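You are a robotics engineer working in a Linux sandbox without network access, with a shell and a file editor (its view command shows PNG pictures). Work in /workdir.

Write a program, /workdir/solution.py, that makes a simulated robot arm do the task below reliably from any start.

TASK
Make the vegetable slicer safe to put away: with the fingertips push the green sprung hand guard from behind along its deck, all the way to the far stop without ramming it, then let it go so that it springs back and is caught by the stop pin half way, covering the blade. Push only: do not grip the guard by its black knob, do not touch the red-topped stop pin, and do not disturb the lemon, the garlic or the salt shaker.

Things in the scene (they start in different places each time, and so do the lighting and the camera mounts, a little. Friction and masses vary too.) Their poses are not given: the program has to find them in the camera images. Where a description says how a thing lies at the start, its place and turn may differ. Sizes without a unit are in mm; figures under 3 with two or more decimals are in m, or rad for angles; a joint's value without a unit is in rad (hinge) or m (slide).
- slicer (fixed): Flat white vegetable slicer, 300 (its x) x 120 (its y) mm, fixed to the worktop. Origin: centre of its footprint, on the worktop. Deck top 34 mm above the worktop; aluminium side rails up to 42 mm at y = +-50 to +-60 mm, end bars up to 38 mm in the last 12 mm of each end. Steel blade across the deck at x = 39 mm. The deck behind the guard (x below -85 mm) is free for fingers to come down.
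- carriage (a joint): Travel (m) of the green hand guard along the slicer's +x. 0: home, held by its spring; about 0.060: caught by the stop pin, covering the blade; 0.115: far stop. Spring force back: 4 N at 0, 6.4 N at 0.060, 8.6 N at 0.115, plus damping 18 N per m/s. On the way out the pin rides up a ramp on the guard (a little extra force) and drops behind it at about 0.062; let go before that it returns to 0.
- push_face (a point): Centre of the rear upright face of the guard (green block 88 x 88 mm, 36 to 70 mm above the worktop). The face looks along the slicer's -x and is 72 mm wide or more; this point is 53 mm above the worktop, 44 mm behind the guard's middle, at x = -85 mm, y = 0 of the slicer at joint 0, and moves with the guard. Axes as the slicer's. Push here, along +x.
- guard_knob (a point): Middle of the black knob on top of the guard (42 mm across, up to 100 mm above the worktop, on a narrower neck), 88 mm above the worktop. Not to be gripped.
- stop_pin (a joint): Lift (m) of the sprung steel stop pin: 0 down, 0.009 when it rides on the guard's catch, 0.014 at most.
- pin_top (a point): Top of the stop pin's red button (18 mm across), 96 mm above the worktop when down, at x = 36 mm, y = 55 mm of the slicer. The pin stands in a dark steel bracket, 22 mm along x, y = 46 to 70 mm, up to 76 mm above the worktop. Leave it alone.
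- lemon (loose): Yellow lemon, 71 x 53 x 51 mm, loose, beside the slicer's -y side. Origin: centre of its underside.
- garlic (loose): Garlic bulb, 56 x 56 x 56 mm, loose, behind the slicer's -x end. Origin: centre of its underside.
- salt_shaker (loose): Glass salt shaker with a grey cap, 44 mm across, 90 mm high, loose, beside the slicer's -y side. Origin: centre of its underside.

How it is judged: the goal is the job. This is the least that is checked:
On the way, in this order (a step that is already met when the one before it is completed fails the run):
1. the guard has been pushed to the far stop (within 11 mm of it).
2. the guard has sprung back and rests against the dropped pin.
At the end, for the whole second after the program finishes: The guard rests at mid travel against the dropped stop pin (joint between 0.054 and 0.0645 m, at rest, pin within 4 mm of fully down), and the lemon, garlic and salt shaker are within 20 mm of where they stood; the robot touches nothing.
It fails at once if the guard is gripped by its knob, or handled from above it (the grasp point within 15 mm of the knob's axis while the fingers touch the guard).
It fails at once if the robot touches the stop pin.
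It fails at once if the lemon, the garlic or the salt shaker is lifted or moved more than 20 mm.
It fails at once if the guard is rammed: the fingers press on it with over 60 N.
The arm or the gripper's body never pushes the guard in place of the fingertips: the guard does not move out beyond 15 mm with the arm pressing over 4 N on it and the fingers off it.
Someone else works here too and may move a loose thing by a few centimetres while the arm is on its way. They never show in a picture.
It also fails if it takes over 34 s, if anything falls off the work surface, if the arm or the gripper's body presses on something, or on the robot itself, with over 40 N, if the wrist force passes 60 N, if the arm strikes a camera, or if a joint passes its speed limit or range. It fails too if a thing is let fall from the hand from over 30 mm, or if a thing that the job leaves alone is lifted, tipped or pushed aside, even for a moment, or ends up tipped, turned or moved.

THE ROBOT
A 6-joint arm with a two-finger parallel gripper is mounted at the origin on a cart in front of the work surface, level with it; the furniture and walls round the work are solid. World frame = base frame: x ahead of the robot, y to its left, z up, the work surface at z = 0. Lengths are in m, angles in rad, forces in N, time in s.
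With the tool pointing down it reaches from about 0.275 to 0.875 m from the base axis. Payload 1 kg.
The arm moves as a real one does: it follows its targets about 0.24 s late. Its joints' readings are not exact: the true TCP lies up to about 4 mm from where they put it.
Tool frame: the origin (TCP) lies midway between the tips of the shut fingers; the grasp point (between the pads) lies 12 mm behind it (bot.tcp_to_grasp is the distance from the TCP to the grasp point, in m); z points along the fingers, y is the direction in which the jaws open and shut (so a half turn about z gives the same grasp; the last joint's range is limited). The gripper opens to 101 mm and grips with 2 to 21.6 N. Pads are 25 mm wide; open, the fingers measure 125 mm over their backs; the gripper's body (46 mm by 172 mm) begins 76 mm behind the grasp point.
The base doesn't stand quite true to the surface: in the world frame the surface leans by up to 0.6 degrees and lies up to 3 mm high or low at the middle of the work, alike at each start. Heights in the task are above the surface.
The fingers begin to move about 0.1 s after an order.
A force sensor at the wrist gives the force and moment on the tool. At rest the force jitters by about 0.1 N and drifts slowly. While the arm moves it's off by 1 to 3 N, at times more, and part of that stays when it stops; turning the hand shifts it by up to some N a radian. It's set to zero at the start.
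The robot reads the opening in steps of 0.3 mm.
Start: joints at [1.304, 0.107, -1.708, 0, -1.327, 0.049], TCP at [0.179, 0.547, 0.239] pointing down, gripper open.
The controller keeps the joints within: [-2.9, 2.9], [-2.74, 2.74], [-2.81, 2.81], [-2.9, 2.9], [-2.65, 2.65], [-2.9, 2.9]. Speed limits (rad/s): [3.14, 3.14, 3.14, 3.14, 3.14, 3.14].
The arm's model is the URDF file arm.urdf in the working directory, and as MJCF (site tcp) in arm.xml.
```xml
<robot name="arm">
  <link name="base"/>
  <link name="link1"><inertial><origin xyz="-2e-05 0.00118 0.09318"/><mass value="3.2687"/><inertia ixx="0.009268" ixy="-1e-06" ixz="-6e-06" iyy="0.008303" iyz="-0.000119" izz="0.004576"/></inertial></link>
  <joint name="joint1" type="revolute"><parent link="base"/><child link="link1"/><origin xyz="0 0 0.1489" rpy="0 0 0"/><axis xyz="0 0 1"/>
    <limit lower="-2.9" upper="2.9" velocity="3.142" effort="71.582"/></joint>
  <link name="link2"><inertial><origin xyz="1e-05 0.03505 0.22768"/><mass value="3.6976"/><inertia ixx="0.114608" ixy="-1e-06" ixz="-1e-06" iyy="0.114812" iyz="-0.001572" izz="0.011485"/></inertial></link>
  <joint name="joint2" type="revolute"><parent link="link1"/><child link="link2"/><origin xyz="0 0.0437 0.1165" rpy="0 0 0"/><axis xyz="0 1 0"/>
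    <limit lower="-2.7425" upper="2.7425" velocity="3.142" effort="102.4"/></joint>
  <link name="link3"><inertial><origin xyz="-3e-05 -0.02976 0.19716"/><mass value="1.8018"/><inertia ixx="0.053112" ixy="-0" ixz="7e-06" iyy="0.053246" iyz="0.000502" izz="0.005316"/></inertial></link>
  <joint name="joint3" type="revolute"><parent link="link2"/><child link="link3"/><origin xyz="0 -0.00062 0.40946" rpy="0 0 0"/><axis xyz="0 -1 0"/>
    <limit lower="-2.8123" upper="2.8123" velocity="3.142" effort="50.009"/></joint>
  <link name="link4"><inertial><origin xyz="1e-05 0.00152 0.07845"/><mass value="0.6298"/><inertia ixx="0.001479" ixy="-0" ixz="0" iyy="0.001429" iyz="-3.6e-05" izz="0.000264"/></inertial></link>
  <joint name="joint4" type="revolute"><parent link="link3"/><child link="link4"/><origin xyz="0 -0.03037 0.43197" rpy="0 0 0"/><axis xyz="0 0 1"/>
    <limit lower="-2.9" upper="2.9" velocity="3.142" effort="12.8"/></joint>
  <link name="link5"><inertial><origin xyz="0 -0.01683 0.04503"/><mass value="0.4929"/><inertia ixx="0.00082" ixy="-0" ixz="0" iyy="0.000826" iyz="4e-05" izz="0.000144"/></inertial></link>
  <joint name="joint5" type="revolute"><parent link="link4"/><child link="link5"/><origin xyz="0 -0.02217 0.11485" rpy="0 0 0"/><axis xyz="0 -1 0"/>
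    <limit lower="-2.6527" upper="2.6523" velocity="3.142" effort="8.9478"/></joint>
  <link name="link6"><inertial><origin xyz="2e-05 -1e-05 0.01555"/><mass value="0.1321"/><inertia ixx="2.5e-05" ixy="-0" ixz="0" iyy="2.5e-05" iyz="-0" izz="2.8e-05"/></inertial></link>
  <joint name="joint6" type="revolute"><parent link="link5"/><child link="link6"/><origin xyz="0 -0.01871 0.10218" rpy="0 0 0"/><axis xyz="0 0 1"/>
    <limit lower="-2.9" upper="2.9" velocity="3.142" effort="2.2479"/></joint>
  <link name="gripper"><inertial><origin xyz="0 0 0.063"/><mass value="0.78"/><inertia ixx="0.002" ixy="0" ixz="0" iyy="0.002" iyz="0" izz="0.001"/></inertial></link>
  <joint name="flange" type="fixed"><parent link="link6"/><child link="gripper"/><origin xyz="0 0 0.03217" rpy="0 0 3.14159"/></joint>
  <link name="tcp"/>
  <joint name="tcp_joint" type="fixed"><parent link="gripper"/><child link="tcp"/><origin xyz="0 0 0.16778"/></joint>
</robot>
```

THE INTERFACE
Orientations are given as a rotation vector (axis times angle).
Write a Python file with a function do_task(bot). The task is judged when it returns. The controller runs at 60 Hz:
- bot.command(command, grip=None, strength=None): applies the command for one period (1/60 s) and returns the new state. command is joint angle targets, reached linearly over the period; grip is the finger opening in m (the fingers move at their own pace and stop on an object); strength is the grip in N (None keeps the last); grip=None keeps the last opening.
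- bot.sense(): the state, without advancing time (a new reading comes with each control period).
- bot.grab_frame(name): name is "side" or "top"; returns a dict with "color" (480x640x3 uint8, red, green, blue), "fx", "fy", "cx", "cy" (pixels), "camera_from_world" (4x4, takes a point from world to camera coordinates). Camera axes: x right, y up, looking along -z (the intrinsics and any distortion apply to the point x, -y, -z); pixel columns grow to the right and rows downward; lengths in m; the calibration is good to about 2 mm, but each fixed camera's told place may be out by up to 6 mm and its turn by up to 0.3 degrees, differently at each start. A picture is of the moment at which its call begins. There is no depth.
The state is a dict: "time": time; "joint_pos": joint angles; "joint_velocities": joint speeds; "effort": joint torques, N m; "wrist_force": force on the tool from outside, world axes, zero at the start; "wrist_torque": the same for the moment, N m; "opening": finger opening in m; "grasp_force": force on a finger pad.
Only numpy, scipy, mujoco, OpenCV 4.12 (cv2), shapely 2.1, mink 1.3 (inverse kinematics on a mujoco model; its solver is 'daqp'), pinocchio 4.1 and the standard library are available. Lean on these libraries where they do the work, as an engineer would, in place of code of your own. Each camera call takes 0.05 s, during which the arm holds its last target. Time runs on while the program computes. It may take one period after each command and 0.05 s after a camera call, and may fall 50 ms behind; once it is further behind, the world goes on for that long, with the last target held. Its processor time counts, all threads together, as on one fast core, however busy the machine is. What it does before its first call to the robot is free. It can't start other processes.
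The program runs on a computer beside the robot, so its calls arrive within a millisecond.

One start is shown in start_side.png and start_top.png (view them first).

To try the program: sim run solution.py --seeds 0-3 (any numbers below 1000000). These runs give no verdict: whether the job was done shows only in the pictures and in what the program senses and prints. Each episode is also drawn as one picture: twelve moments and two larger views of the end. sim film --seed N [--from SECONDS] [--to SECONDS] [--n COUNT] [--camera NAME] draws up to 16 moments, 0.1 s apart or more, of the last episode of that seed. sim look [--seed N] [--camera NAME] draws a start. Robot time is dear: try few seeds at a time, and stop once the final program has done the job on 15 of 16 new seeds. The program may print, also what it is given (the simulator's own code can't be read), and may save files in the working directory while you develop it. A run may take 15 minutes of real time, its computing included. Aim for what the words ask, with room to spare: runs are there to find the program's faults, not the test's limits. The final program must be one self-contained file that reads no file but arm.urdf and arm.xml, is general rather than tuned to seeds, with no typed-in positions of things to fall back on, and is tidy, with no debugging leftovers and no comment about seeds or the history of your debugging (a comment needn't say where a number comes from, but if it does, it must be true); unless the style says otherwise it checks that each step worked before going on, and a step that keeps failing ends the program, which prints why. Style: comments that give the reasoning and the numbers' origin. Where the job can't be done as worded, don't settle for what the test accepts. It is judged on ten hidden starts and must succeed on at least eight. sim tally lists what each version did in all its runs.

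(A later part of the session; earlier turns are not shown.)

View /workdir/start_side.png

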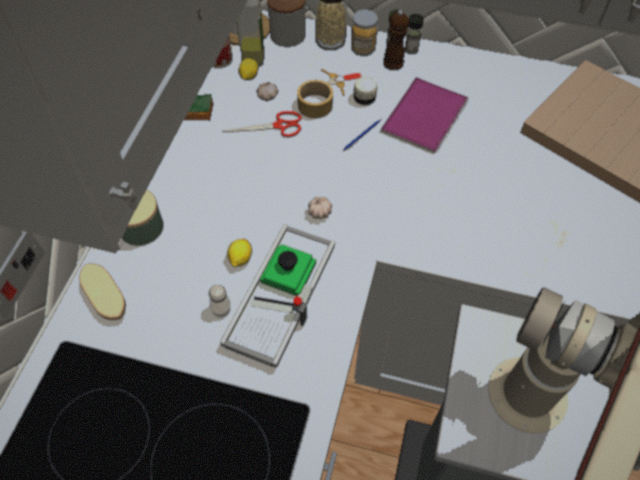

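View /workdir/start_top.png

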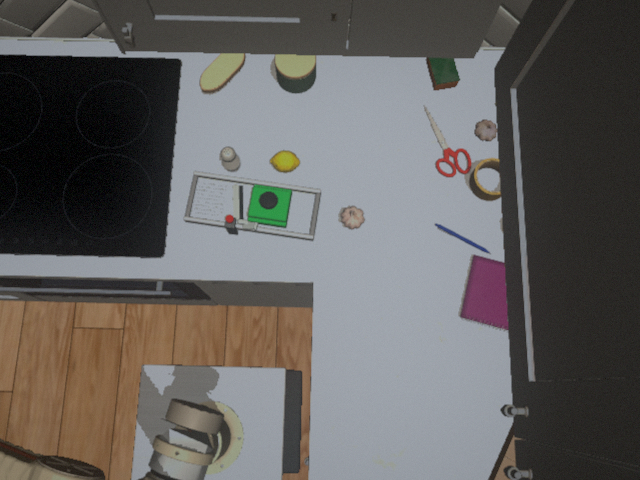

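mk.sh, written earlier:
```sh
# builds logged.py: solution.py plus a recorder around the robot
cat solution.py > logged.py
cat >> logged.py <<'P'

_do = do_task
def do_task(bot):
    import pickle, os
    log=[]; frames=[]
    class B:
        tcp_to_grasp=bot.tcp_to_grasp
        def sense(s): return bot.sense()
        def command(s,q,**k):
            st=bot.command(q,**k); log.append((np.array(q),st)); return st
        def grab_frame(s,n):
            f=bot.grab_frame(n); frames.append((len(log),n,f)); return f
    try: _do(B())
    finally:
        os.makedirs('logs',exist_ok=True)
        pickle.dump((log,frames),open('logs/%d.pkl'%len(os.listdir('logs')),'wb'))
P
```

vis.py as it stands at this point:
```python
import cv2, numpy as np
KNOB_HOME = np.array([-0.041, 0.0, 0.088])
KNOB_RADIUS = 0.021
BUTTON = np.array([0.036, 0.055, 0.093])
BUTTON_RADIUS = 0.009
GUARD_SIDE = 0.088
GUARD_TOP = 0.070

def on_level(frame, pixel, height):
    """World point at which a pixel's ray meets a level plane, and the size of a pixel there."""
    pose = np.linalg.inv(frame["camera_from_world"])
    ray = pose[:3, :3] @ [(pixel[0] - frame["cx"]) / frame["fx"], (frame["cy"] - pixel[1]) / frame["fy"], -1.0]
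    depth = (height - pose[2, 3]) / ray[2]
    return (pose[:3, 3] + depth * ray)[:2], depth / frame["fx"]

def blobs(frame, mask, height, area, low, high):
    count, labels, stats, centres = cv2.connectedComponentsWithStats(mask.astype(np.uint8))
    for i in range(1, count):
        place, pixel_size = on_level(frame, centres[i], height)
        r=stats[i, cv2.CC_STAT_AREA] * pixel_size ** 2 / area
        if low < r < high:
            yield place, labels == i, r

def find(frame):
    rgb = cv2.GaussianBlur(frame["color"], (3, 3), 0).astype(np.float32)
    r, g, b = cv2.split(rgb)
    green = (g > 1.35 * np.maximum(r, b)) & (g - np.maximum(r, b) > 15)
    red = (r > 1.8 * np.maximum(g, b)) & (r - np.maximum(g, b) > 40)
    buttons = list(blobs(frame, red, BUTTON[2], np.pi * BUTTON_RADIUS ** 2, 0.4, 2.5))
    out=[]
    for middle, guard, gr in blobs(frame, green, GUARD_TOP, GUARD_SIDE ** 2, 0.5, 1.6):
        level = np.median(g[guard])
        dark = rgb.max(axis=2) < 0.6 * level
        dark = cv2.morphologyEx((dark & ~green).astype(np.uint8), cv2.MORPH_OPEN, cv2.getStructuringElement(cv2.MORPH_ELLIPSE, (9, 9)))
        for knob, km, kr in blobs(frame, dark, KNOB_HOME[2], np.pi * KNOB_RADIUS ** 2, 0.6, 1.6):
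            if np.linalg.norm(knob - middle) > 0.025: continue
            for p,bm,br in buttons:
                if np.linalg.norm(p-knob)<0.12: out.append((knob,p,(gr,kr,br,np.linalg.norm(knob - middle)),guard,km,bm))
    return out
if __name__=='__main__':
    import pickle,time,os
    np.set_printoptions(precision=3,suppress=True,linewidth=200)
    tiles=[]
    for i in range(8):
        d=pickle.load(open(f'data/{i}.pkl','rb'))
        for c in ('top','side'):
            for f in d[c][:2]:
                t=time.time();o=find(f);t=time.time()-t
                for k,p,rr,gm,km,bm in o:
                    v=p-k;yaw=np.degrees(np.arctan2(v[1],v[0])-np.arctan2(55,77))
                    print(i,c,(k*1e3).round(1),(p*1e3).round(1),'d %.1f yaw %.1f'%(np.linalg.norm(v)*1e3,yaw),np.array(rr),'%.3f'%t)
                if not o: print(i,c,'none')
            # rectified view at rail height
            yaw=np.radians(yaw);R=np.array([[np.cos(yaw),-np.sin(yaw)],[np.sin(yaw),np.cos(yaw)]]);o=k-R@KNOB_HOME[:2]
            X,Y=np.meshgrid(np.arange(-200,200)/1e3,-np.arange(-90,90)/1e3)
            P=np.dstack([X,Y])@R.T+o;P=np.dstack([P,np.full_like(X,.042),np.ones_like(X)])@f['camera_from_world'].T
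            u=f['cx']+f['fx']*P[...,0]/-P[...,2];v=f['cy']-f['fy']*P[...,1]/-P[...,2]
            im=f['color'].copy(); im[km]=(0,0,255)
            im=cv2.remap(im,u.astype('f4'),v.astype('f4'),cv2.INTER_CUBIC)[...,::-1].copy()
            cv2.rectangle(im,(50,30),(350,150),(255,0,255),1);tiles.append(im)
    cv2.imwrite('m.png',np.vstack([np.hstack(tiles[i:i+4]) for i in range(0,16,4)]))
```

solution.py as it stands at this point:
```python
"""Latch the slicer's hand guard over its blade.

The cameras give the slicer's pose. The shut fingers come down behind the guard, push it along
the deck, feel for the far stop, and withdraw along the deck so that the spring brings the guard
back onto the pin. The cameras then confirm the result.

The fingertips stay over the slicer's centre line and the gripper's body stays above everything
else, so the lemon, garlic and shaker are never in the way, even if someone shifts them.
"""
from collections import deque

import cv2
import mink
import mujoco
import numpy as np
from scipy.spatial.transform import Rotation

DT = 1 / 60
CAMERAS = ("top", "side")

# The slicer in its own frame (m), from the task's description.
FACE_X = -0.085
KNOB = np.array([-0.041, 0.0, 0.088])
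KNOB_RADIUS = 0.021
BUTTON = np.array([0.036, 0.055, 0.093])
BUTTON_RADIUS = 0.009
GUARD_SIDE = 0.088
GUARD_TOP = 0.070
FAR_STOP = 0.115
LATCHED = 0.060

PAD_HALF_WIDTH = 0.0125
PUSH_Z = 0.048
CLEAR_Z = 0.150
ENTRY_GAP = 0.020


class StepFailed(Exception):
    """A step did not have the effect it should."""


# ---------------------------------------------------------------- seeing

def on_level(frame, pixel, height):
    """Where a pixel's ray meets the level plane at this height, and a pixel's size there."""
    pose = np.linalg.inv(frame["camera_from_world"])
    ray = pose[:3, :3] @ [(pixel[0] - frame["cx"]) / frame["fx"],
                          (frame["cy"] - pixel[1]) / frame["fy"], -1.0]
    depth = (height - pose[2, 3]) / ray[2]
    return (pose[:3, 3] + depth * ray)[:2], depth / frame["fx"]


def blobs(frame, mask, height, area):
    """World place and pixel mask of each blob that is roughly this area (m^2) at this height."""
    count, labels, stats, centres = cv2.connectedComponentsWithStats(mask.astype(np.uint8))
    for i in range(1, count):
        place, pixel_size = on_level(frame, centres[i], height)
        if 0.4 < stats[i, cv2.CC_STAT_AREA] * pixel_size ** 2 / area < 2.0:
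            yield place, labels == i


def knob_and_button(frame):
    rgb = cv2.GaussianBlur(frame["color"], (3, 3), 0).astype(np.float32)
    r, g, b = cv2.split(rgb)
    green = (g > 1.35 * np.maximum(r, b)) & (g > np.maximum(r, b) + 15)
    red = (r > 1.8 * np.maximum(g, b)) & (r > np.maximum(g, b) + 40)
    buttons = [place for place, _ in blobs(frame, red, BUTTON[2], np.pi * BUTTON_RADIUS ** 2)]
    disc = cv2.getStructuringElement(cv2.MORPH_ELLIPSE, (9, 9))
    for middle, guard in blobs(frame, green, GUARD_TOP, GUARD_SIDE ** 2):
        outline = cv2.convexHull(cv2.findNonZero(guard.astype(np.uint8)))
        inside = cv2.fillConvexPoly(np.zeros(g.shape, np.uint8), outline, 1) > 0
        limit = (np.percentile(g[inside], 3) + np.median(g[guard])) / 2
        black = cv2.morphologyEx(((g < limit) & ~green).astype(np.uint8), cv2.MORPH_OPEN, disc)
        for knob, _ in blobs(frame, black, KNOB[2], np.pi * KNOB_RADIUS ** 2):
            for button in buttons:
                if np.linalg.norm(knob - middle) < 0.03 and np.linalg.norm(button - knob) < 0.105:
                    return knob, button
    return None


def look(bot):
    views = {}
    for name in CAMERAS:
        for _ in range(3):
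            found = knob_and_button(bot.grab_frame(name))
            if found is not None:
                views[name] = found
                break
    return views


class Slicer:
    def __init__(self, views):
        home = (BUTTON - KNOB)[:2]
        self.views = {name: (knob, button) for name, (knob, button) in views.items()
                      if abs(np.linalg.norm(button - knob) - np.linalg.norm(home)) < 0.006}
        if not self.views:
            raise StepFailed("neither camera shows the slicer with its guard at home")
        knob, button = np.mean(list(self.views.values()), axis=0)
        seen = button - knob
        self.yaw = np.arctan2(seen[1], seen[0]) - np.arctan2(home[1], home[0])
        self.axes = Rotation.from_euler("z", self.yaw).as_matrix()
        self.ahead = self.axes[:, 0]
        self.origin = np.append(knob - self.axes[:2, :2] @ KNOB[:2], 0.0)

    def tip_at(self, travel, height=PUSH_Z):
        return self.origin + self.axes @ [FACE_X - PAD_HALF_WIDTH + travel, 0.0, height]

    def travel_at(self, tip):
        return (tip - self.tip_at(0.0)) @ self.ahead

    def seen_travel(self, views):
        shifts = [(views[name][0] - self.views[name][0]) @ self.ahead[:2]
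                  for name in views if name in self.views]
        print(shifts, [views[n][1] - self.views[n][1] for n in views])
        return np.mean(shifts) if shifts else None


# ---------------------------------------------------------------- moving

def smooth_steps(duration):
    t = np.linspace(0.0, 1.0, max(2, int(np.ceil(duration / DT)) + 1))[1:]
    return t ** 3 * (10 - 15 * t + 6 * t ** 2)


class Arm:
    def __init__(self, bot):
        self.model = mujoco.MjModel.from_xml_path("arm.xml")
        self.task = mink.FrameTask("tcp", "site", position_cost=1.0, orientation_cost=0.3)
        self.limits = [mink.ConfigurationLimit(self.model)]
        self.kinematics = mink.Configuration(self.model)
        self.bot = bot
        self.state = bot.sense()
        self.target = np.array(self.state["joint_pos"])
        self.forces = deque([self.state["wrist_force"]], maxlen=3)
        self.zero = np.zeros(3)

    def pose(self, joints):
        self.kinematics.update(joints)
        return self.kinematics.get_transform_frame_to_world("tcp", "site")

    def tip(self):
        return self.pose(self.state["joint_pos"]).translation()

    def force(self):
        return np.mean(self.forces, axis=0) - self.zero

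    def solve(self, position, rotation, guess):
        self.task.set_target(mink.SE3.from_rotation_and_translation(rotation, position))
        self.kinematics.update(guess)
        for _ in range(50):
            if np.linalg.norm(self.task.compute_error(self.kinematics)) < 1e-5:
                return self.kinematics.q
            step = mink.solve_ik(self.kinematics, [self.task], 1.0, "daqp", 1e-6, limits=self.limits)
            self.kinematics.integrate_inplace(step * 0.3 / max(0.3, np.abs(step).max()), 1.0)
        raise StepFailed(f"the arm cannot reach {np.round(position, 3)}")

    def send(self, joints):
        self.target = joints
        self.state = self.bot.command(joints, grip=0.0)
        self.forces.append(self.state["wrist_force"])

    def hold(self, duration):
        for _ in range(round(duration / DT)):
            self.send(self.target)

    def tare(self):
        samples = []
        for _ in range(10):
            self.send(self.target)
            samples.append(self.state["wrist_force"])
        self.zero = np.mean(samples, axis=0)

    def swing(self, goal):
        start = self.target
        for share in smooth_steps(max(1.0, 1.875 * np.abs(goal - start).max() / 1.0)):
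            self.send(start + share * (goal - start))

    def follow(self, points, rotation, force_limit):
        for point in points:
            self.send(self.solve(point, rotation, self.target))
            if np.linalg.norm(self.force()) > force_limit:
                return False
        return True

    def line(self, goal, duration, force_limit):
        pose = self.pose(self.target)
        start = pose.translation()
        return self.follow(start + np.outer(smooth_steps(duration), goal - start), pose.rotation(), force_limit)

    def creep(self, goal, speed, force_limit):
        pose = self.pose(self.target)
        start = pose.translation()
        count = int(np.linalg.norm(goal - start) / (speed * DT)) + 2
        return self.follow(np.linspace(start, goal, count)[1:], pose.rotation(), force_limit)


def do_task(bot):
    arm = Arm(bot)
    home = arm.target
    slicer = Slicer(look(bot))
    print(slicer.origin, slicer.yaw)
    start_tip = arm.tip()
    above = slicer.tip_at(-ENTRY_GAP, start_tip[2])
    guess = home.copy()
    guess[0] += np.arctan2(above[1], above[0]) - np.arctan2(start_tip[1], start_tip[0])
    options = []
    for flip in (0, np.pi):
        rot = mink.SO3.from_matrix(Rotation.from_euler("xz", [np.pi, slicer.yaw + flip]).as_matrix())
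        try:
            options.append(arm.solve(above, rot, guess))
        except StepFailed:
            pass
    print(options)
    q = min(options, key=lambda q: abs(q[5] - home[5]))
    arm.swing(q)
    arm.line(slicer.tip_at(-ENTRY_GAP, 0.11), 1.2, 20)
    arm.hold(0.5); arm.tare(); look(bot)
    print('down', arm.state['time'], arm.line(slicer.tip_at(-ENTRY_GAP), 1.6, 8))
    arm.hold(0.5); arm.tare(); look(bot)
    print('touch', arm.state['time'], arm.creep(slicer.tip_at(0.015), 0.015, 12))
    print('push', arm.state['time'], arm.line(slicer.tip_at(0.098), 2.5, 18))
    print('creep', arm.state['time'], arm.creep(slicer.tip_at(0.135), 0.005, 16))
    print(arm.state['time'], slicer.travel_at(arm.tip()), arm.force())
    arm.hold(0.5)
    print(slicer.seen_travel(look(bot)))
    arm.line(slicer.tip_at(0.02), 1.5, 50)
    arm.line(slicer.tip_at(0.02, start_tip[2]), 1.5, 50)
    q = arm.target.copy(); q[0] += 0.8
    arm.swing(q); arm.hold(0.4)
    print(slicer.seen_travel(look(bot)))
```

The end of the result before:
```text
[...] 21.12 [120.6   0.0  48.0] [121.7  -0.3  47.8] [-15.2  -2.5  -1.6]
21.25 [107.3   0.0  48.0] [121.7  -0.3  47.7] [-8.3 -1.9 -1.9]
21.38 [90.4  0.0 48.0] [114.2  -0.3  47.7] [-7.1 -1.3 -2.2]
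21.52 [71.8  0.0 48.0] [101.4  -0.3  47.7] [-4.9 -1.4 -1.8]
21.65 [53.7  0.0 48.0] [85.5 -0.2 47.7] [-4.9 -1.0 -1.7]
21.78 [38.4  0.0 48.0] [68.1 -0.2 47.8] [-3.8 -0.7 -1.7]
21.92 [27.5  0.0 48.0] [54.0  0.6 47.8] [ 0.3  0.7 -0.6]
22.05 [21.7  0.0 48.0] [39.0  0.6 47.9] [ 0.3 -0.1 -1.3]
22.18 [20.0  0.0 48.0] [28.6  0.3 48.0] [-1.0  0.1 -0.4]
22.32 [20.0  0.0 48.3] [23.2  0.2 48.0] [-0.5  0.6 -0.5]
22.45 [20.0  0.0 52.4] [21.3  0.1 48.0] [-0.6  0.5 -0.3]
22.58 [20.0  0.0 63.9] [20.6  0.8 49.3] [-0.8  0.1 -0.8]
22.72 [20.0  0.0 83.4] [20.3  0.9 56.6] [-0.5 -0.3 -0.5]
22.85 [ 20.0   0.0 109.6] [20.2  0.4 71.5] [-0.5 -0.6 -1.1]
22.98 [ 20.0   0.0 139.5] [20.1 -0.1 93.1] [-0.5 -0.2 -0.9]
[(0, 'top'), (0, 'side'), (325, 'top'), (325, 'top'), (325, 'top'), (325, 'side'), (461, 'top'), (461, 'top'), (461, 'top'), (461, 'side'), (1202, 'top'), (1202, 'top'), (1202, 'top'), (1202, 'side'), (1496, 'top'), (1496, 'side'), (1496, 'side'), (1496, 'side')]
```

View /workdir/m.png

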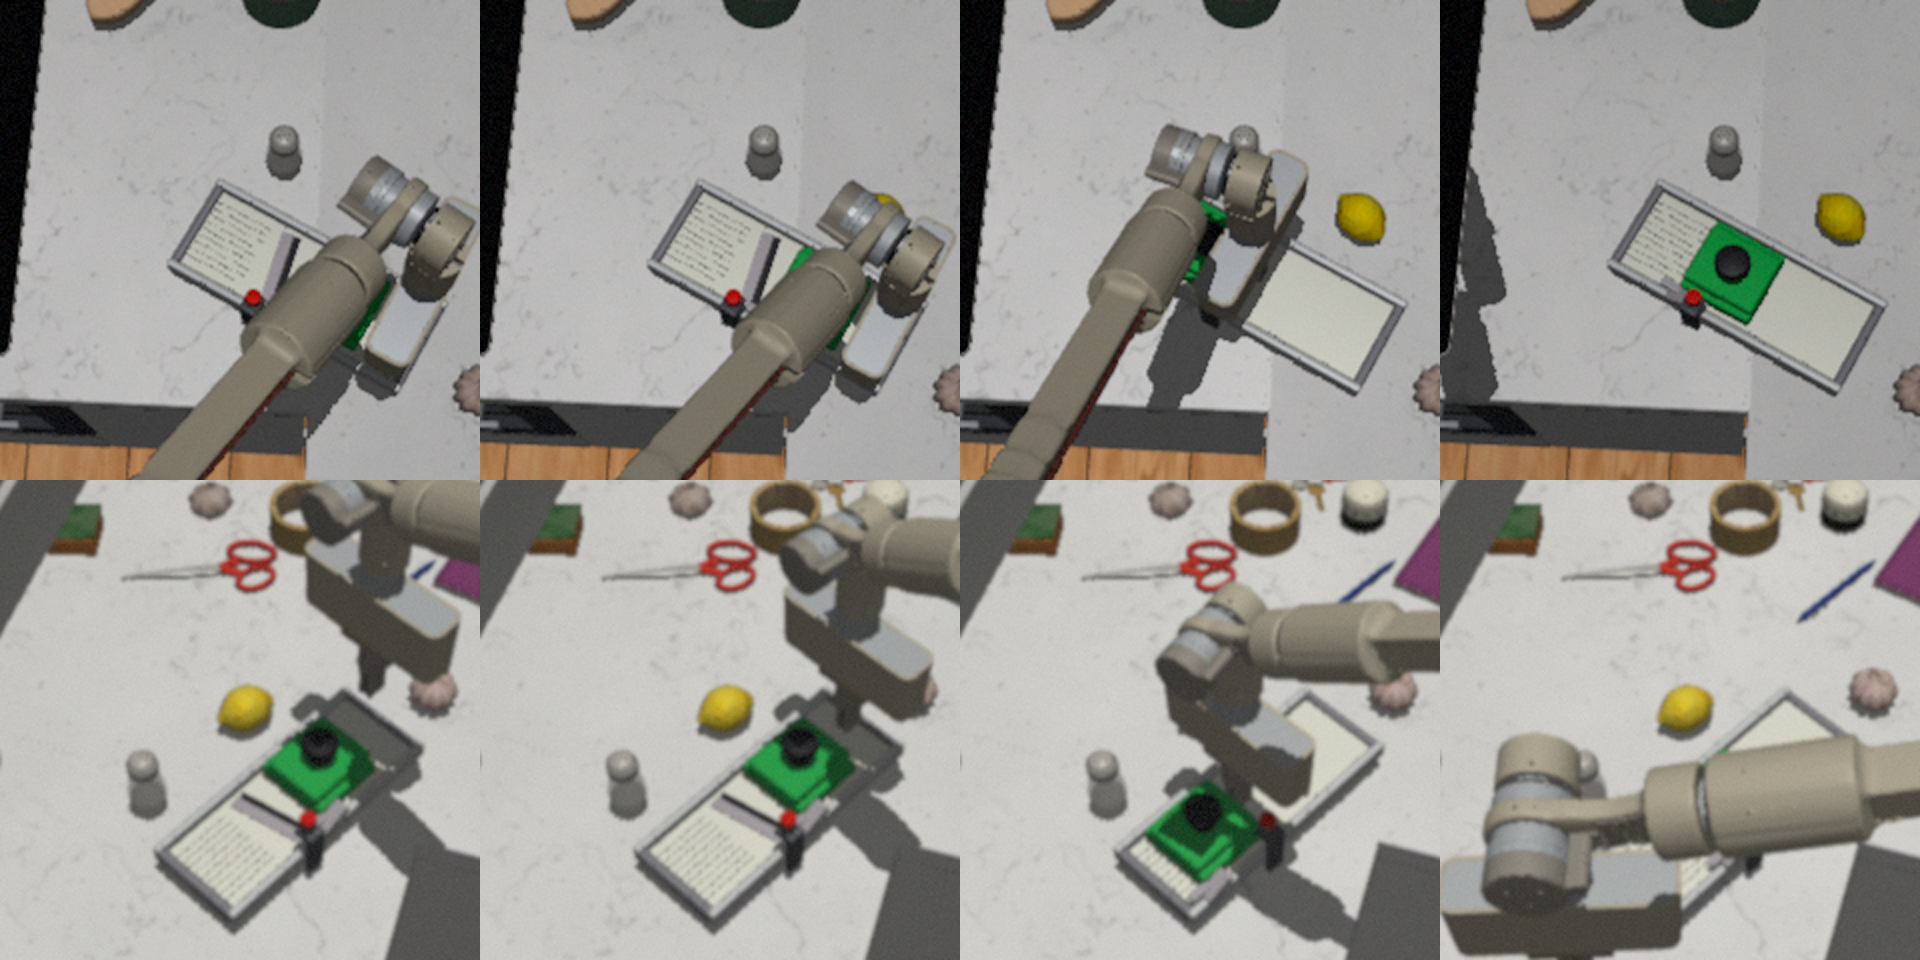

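```bash
cd /workdir; python3 -c "
import pickle,cv2,numpy as np
d=pickle.load(open('data/3.pkl','rb'))
cv2.imwrite('m.png',np.hstack([cv2.convertScaleAbs(d[c][0]['color'][...,::-1],alpha=1.6) for c in ('top','side')]))"
```

View /workdir/m.png

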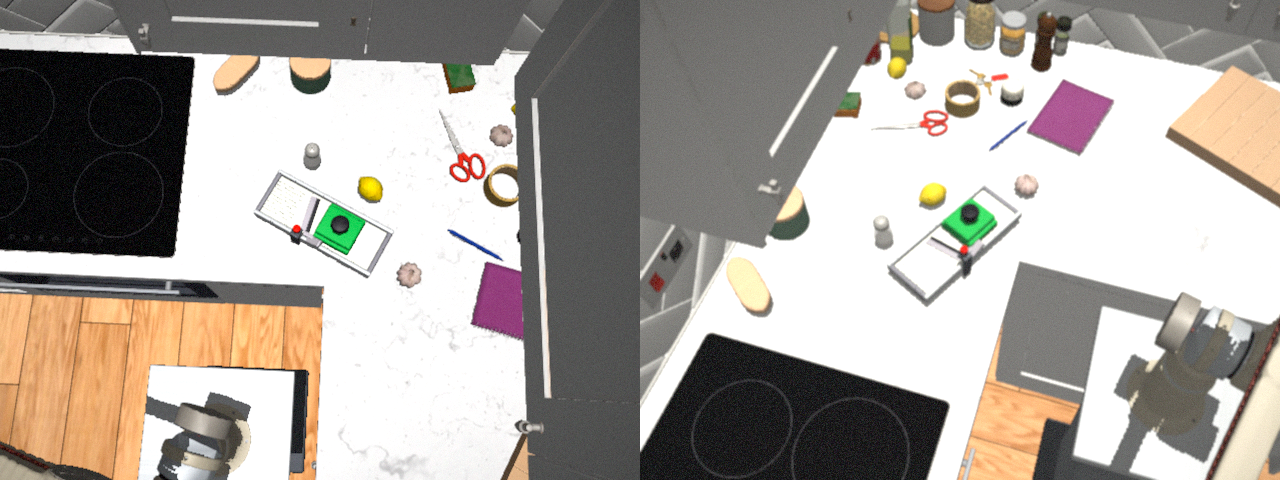

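```bash
cd /workdir; python3 -c "
import pickle,numpy as np
d=pickle.load(open('data/3.pkl','rb'))
def ray(f,p):
    T=np.linalg.inv(f['camera_from_world']);r=T[:3,:3]@[(p[0]-f['cx'])/f['fx'],(f['cy']-p[1])/f['fy'],-1];return T[:3,3],r/np.linalg.norm(r)
def tri(a,b):
    o,r=ray(d['top'][0],a);o2,r2=ray(d['side'][0],b);s=np.linalg.lstsq(np.c_[r,-r2],o2-o,rcond=None)[0];print((o+s[0]*r).round(3),(o2+s[1]*r2).round(3))
tri((138,53),(123,246));tri((144,40),(135,190));tri((173,20),(133,153));tri((318,24),(195,49))
import solution as S
for z in (.45,.5): print(S.on_level(d['top'][0],(522,250),z))
"
```

```text
[0.673 0.124 0.418] [0.675 0.124 0.419]
[0.646 0.086 0.507] [0.652 0.086 0.51 ]
[0.673 0.038 0.525] [0.674 0.038 0.525]
[ 0.681 -0.189  0.519] [ 0.679 -0.189  0.518]
(array([ 0.34632872, -0.52232069]), np.float64(0.0015540344666880917))
(array([ 0.33527667, -0.50545095]), np.float64(0.0014704464620399886))
```

```bash
cd /workdir; cat > solution.py <<'E'
"""Latch the slicer's hand guard over its blade.

The cameras give the slicer's pose. The shut fingers come down behind the guard, feel for its
face, push it along the deck and feel for the far stop. They then withdraw along the deck, so
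that the spring brings the guard back onto the pin. The cameras confirm the result.

The fingertips keep to the slicer's centre line and the gripper's body stays above everything
else, so the lemon, garlic and shaker are never in the way, even if someone shifts them.
"""
from collections import deque

import cv2
import mink
import mujoco
import numpy as np
from scipy.spatial.transform import Rotation

DT = 1 / 60
SETTLE = 0.5  # s: twice the arm's 0.24 s lag
ATTEMPTS = 2  # per step: what the 34 s allowed leave room for

# The slicer in its own frame (m), from the task's description.
FACE_X = -0.085
KNOB = np.array([-0.041, 0.0, 0.088])  # with the guard at home
KNOB_RADIUS = 0.021
BUTTON = np.array([0.036, 0.055, 0.093])  # its middle, taken as 3 mm below its top
BUTTON_RADIUS = 0.009
GUARD_SIDE = 0.088
GUARD_TOP = 0.070
FAR_STOP = 0.115
LATCHED = 0.060

# The fingertips' path (m). The jaws lie across the deck, so both fingers bear on the face, and
# the pair (24 mm over their backs) passes 34 mm from the pin, which begins at y = 46 mm.
PAD_HALF_WIDTH = 0.0125
# 14 mm above the deck and 22 mm below the guard's top, against some 8 mm of height error (arm
# and worktop). The body begins 88 mm higher, at 136 mm; the pin is at most 110 mm high.
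PUSH_Z = 0.048
CLEAR_Z = 0.160  # 50 mm above the tallest thing on or beside the slicer
ENTRY_GAP = 0.020  # behind the face: covers the cameras' error (about 10 mm) and the arm's (4 mm)
SWING_RADIUS = 0.47  # in mid swing: keeps the wrist clear of the wall cabinet, seen at x = 0.65 m

# Forces against the direction of motion (N). The sensor is off by up to 3 N in motion.
TOUCH_FORCE = 2.5  # below the spring's 4 N at home
BLOCKED_FORCE = 7.0  # where the way should be free
STOP_FORCE = 15.0  # well above the spring's 8.6 N at the far stop; ramming begins at 60 N
JAM_FORCE = 20.0  # on the faster stretch, where damping and the pin's ramp add to the spring


class StepFailed(Exception):
    """A step did not have the effect it should."""


# ---------------------------------------------------------------- seeing

def on_level(frame, pixel, height):
    """Where a pixel's ray meets the level plane at this height, and a pixel's size there."""
    pose = np.linalg.inv(frame["camera_from_world"])
    ray = pose[:3, :3] @ [(pixel[0] - frame["cx"]) / frame["fx"],
                          (frame["cy"] - pixel[1]) / frame["fy"], -1.0]
    depth = (height - pose[2, 3]) / ray[2]
    return (pose[:3, 3] + depth * ray)[:2], depth / frame["fx"]


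def blobs(frame, mask, height, area):
    """World place and pixel mask of each blob that has roughly this area (m^2) at this height."""
    count, labels, stats, centres = cv2.connectedComponentsWithStats(mask.astype(np.uint8))
    for i in range(1, count):
        place, pixel_size = on_level(frame, centres[i], height)
        if 0.4 < stats[i, cv2.CC_STAT_AREA] * pixel_size ** 2 / area < 2.0:
            yield place, labels == i


def knob_and_button(frame):
    """World (x, y) of the guard's knob and of the pin's button, or None if they are not seen.

    The worktop has other green, black and red things, so only the combination counts: a green
    patch of the guard's size with a black disc on it and a red dot beside it.
    """
    r, g, b = cv2.split(cv2.GaussianBlur(frame["color"], (3, 3), 0).astype(np.float32))
    # Ratios hold in any light; the added margins keep out the noise in dark pixels.
    green = (g > 1.35 * np.maximum(r, b)) & (g > np.maximum(r, b) + 15)
    red = (r > 1.8 * np.maximum(g, b)) & (r > np.maximum(g, b) + 40)
    buttons = [place for place, _ in blobs(frame, red, BUTTON[2], np.pi * BUTTON_RADIUS ** 2)]
    # Half the knob's width in pixels: opening with it strips off thin shadows and edges.
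    disc = cv2.getStructuringElement(cv2.MORPH_ELLIPSE, (9, 9))
    for middle, guard in blobs(frame, green, GUARD_TOP, GUARD_SIDE ** 2):
        outline = cv2.convexHull(cv2.findNonZero(guard.astype(np.uint8)))
        inside = cv2.fillConvexPoly(np.zeros(g.shape, np.uint8), outline, 1) > 0
        # Glare can turn the knob grey, so cut half way between its brightness and the guard's.
        limit = (np.percentile(g[inside], 3) + np.median(g[guard])) / 2
        black = cv2.morphologyEx(((g < limit) & ~green).astype(np.uint8), cv2.MORPH_OPEN, disc)
        for knob, _ in blobs(frame, black, KNOB[2], np.pi * KNOB_RADIUS ** 2):
            for button in buttons:
                # Parallax puts the knob up to 20 mm off the patch's middle, and the button is
                # never more than 95 mm from it. Both limits add 10 mm.
                if np.linalg.norm(knob - middle) < 0.030 and np.linalg.norm(button - knob) < 0.105:
                    return knob, button
    return None


def look(bot):
    """The knob and button as seen by each camera that shows them, by camera name."""
    views = {}
    for name in ("top", "side"):
        for _ in range(ATTEMPTS):
            found = knob_and_button(bot.grab_frame(name))
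            if found is not None:
                views[name] = found
                break
    return views


class Slicer:
    """The slicer's pose in the world, from views taken with the guard at home."""

    def __init__(self, views):
        span = (BUTTON - KNOB)[:2]
        # A span more than 5 mm (over two pixels) off means a bad detection.
        self.views = {name: (knob, button) for name, (knob, button) in views.items()
                      if abs(np.linalg.norm(button - knob) - np.linalg.norm(span)) < 0.005}
        if not self.views:
            raise StepFailed("neither camera shows the slicer with its guard at home")
        # The cameras' mounting errors are independent, so their mean is the better estimate.
        knob, button = np.mean(list(self.views.values()), axis=0)
        seen = button - knob
        self.yaw = np.arctan2(seen[1], seen[0]) - np.arctan2(span[1], span[0])
        self.axes = Rotation.from_euler("z", self.yaw).as_matrix()
        self.ahead = self.axes[:, 0]
        self.origin = np.append(knob - self.axes[:2, :2] @ KNOB[:2], 0.0)

    def tip_at(self, travel, height=PUSH_Z):
        """The TCP's place when the fingers hold the guard at this travel."""
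        return self.origin + self.axes @ [FACE_X - PAD_HALF_WIDTH + travel, 0.0, height]

    def travel_at(self, tip):
        """The inverse of tip_at."""
        return (tip - self.tip_at(0.0)) @ self.ahead

    def seen_travel(self, views):
        """The knob's shift since the first look, per camera so that mounting errors cancel."""
        shifts = [(views[name][0] - self.views[name][0]) @ self.ahead[:2]
                  for name in views if name in self.views]
        if not shifts:
            raise StepFailed("the cameras no longer show the guard")
        return np.mean(shifts)


# ---------------------------------------------------------------- moving

def smooth_steps(duration):
    """Progress from 0 to 1 at each control period, on a minimum-jerk profile."""
    t = np.linspace(0.0, 1.0, int(duration / DT) + 2)[1:]
    return t ** 3 * (10 - 15 * t + 6 * t ** 2)


def even_steps(duration):
    """Progress from 0 to 1 at each control period, at constant speed."""
    return np.linspace(0.0, 1.0, int(duration / DT) + 2)[1:]


class Arm:
    """Force-watched motions. The fingers are kept shut throughout."""

    def __init__(self, bot):
        model = mujoco.MjModel.from_xml_path("arm.xml")
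        self.kinematics = mink.Configuration(model)
        self.task = mink.FrameTask("tcp", "site", position_cost=1.0, orientation_cost=0.3)
        self.limits = [mink.ConfigurationLimit(model)]
        self.bot = bot
        self.state = bot.sense()
        self.target = np.array(self.state["joint_pos"])
        self.forces = deque([self.state["wrist_force"]], maxlen=4)
        self.zero = np.zeros(3)

    def pose(self, joints):
        self.kinematics.update(joints)
        return self.kinematics.get_transform_frame_to_world("tcp", "site")

    def tip(self):
        """The TCP by the joints' readings, which trail the targets by lag and by load."""
        return self.pose(self.state["joint_pos"]).translation()

    def force(self):
        return np.mean(self.forces, axis=0) - self.zero

    def solve(self, position, rotation, guess):
        """Joint angles for a TCP pose. Steps of at most 0.3 rad keep to the guess's branch."""
        self.task.set_target(mink.SE3.from_rotation_and_translation(rotation, position))
        self.kinematics.update(guess)
        for _ in range(50):
            if np.linalg.norm(self.task.compute_error(self.kinematics)) < 1e-5:
                return self.kinematics.q
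            step = mink.solve_ik(self.kinematics, [self.task], 1.0, "daqp", damping=1e-6,
                                 limits=self.limits)
            self.kinematics.integrate_inplace(step * 0.3 / max(0.3, np.abs(step).max()), 1.0)
        raise StepFailed(f"the arm cannot reach {np.round(position, 3)}")

    def send(self, joints):
        self.target = joints
        self.state = self.bot.command(joints, grip=0.0)
        self.forces.append(self.state["wrist_force"])

    def settle(self):
        for _ in range(round(SETTLE / DT)):
            self.send(self.target)

    def tare(self):
        """Zero the force at rest: moving and turning the hand both leave it offset."""
        self.settle()
        self.zero = np.mean(self.forces, axis=0)

    def swing(self, goal):
        """Move to these joint angles on an arc drawn in towards the base."""
        start = self.target
        middle = (start + goal) / 2
        pose = self.pose(middle)
        via = pose.translation().copy()
        via[:2] *= min(1.0, SWING_RADIUS / np.linalg.norm(via[:2]))
        bow = self.solve(via, pose.rotation(), middle) - middle
        # 1.6 s per radian peaks at 1.2 rad/s, well within the limit of 3.14.
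        for share in smooth_steps(max(1.0, 1.6 * np.abs(goal - start).max())):
            self.send(start + share * (goal - start) + 4 * share * (1 - share) * bow)
            if np.linalg.norm(self.force()) > JAM_FORCE:
                raise StepFailed("the hand met something while swinging")

    def line(self, goal, speed, force_limit, profile=smooth_steps, each_step=None):
        """Move the TCP straight at this mean speed. False if the force limit ended the move."""
        pose = self.pose(self.target)
        start, rotation = pose.translation(), pose.rotation()
        length = max(np.linalg.norm(goal - start), 1e-6)
        for share in profile(length / speed):
            self.send(self.solve(start + share * (goal - start), rotation, self.target))
            if each_step:
                each_step()
            if self.force() @ (start - goal) / length > force_limit:
                return False
        return True


# ---------------------------------------------------------------- the job

def go_above(arm, slicer):
    """Bring the shut fingers above the free deck behind the guard."""
    above = slicer.tip_at(-ENTRY_GAP, CLEAR_Z)
    # Guess the present posture, turned at the base to face the slicer.
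    tip, guess = arm.tip(), arm.target.copy()
    guess[0] += np.arctan2(above[1], above[0]) - np.arctan2(tip[1], tip[0])
    # A half turn of the hand changes nothing, so take the heading that needs less wrist turn.
    hand_x = arm.pose(guess).rotation().as_matrix()[:, 0]
    yaw = slicer.yaw if hand_x @ slicer.ahead > 0 else slicer.yaw + np.pi
    down = mink.SO3.from_matrix(Rotation.from_euler("xz", [np.pi, yaw]).as_matrix())
    arm.swing(arm.solve(above, down, guess))
    arm.tare()
    # The lag leaves about 1 mm after settling; 5 mm means something holds the arm.
    if np.linalg.norm(arm.tip() - above) > 0.005:
        raise StepFailed("the hand did not arrive above the slicer")
    if arm.state["opening"] > 0.003:
        raise StepFailed("the fingers did not shut")


def come_down(arm, slicer):
    """Lower the fingertips behind the guard, slowly from 15 mm above its top."""
    for attempt in range(ATTEMPTS):
        # Landing on something most likely means the guard's top, so retry 10 mm further back.
        travel = -ENTRY_GAP - 0.010 * attempt
        if (arm.line(slicer.tip_at(travel, GUARD_TOP + 0.015), 0.07, BLOCKED_FORCE)
                and arm.line(slicer.tip_at(travel), 0.025, BLOCKED_FORCE, even_steps)):
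            arm.settle()
            if arm.force()[2] < BLOCKED_FORCE:
                arm.tare()
                return
        arm.line(slicer.tip_at(travel, CLEAR_Z), 0.12, JAM_FORCE)
    raise StepFailed("the way down behind the guard is blocked")


def find_face(arm, slicer):
    """Push gently into the spring, and return the travel reading at which its load began.

    The last unloaded moment is taken, not the first loaded one, so a spike cannot mislead.
    """
    unloaded = []

    def note_if_unloaded():
        if -arm.force() @ slicer.ahead < TOUCH_FORCE:
            unloaded.append(slicer.travel_at(arm.tip()))

    # Aim beyond the face by the pose's error and 10 mm more for the arm's lag and give.
    if not arm.line(slicer.tip_at(ENTRY_GAP + 0.010), 0.02, STOP_FORCE, even_steps,
                    note_if_unloaded):
        raise StepFailed("the guard does not slide")
    if not unloaded or -arm.force() @ slicer.ahead < TOUCH_FORCE:
        raise StepFailed("the fingers did not meet the guard where the cameras showed it")
    return unloaded[-1]


def push_to_stop(arm, slicer, face):
    """Push the guard until it stands firm. True if that was at the far stop."""
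    # The arm gives about 1 mm per 1.5 N (measured), so against the spring this first move ends
    # some 9 mm short. At 8 mm/s the lag then adds only 2 mm, or 3 N, once the stop is felt.
    if not arm.line(slicer.tip_at(face + FAR_STOP - 0.003), 0.04, JAM_FORCE):
        print("The guard jammed on its way out.")
        return False
    firm = not arm.line(slicer.tip_at(face + FAR_STOP + 0.025), 0.008, STOP_FORCE, even_steps)
    arm.settle()
    travel = slicer.travel_at(arm.tip()) - face
    print(f"Pushed the guard {travel * 1e3:.1f} mm, "
          f"ending with {-arm.force() @ slicer.ahead:.1f} N.")
    # 4 mm is the most that the arm's readings are out.
    return firm and travel > FAR_STOP - 0.004


def let_go(arm, slicer, face):
    """Withdraw to well behind the latch. True if the guard stayed behind, held by the pin.

    Lifting off at the far stop instead would let the spring throw the knob at the fingers.
    """
    arm.line(slicer.tip_at(face + LATCHED / 2), 0.09, JAM_FORCE)
    arm.settle()
    # Here an uncaught guard would still press with 5 N.
    return -arm.force() @ slicer.ahead < TOUCH_FORCE


def latch(arm, slicer):
    """Work the guard to the far stop and back onto the pin, and lift the fingers clear."""
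    try:
        face = find_face(arm, slicer)
        for _ in range(ATTEMPTS):
            reached = push_to_stop(arm, slicer, face)
            caught = let_go(arm, slicer, face)
            if reached and caught:
                return
        raise StepFailed("the pin does not catch the guard" if reached
                         else "the guard cannot be pushed to a firm far stop")
    except StepFailed:
        # The guard may still lean on the fingers: ease it home before they lift.
        arm.line(slicer.tip_at(-ENTRY_GAP), 0.06, JAM_FORCE)
        arm.settle()
        raise
    finally:
        arm.line(slicer.tip_at(slicer.travel_at(arm.tip()), CLEAR_Z), 0.09, JAM_FORCE)


def confirm(bot, slicer):
    """Only the dropped pin can hold the untouched guard at mid travel against its spring."""
    travel = slicer.seen_travel(look(bot))
    if abs(travel - LATCHED) > 0.005:
        raise StepFailed(f"the guard rests at {travel * 1e3:.1f} mm, not against the pin")
    print(f"Done: the guard rests against the pin, {travel * 1e3:.1f} mm from home.")


def do_task(bot):
    arm = Arm(bot)
    start = arm.target
    try:
        slicer = Slicer(look(bot))
        go_above(arm, slicer)
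        come_down(arm, slicer)
        latch(arm, slicer)
        # From the start posture the arm hides the slicer from neither camera.
        arm.swing(start)
        arm.settle()
        confirm(bot, slicer)
    except StepFailed as failure:
        print(f"Stopped: {failure}.")
E
python3 -c "
import pickle,numpy as np,solution as S
for i in range(8):
    d=pickle.load(open(f'data/{i}.pkl','rb'))
    o=[]
    for c in d:
        for f in d[c]:
            k,b=S.knob_and_button(f);v=b-k;o.append('%.1f/%.1f'%(np.linalg.norm(v)*1e3,np.degrees(np.arctan2(v[1],v[0]))-35.54))
    print(i,o)
"
sh mk.sh; for s in 0 1 2; do sim run logged.py --seeds $s; done
```

```text
0 ['95.7/60.9', '95.5/60.7', '95.6/60.7', '93.4/60.9', '93.5/60.9', '93.7/60.9']
1 ['95.2/103.5', '95.3/103.3', '95.0/103.6', '95.2/102.7', '95.1/102.7', '95.2/102.7']
2 ['96.1/44.8', '95.8/44.7', '96.0/44.9', '97.3/44.8', '97.2/44.5', '97.3/44.6']
3 ['94.8/63.9', '94.8/63.9', '95.1/63.9', '94.8/63.4', '94.8/63.2', '94.4/63.2']
4 ['94.3/79.1', '94.3/78.9', '94.4/79.1', '93.6/79.1', '93.6/79.0', '93.7/79.0']
5 ['94.4/62.0', '94.1/62.1', '94.1/62.2', '93.6/61.9', '94.0/61.9', '93.8/61.8']
6 ['95.5/82.8', '95.4/82.9', '95.5/82.8', '95.2/81.8', '95.2/81.9', '95.2/81.8']
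7 ['95.0/78.2', '94.9/78.3', '95.0/78.2', '93.4/77.8', '93.6/77.9', '93.6/78.0']
seed 0: ran (21.9 s)
  peaks (forces smoothed over 0.04 s; joint_speed as a share of its limit): {'wrist_N': 17.1, 'joint_speed': 0.37}
  printed:
    Pushed the guard 115.1 mm, ending with 16.9 N.
    Done: the guard rests against the pin, 59.0 mm from home.
seed 0 drawn, picture: /workdir/pics/film_10_0.png
1 run
seed 1: ran (20.67 s)
  peaks (forces smoothed over 0.04 s; joint_speed as a share of its limit): {'wrist_N': 17.97, 'joint_speed': 0.36}
  printed:
    Pushed the guard 115.2 mm, ending with 17.1 N.
    Done: the guard rests against the pin, 59.5 mm from home.
seed 1 drawn, picture: /workdir/pics/film_11_1.png
1 run
seed 2: ran (22.0 s)
  peaks (forces smoothed over 0.04 s; joint_speed as a share of its limit): {'wrist_N': 17.53, 'joint_speed': 0.37}
  printed:
    Pushed the guard 115.0 mm, ending with 16.9 N.
    Done: the guard rests against the pin, 59.1 mm from home.
seed 2 drawn, picture: /workdir/pics/film_12_2.png
1 run
```

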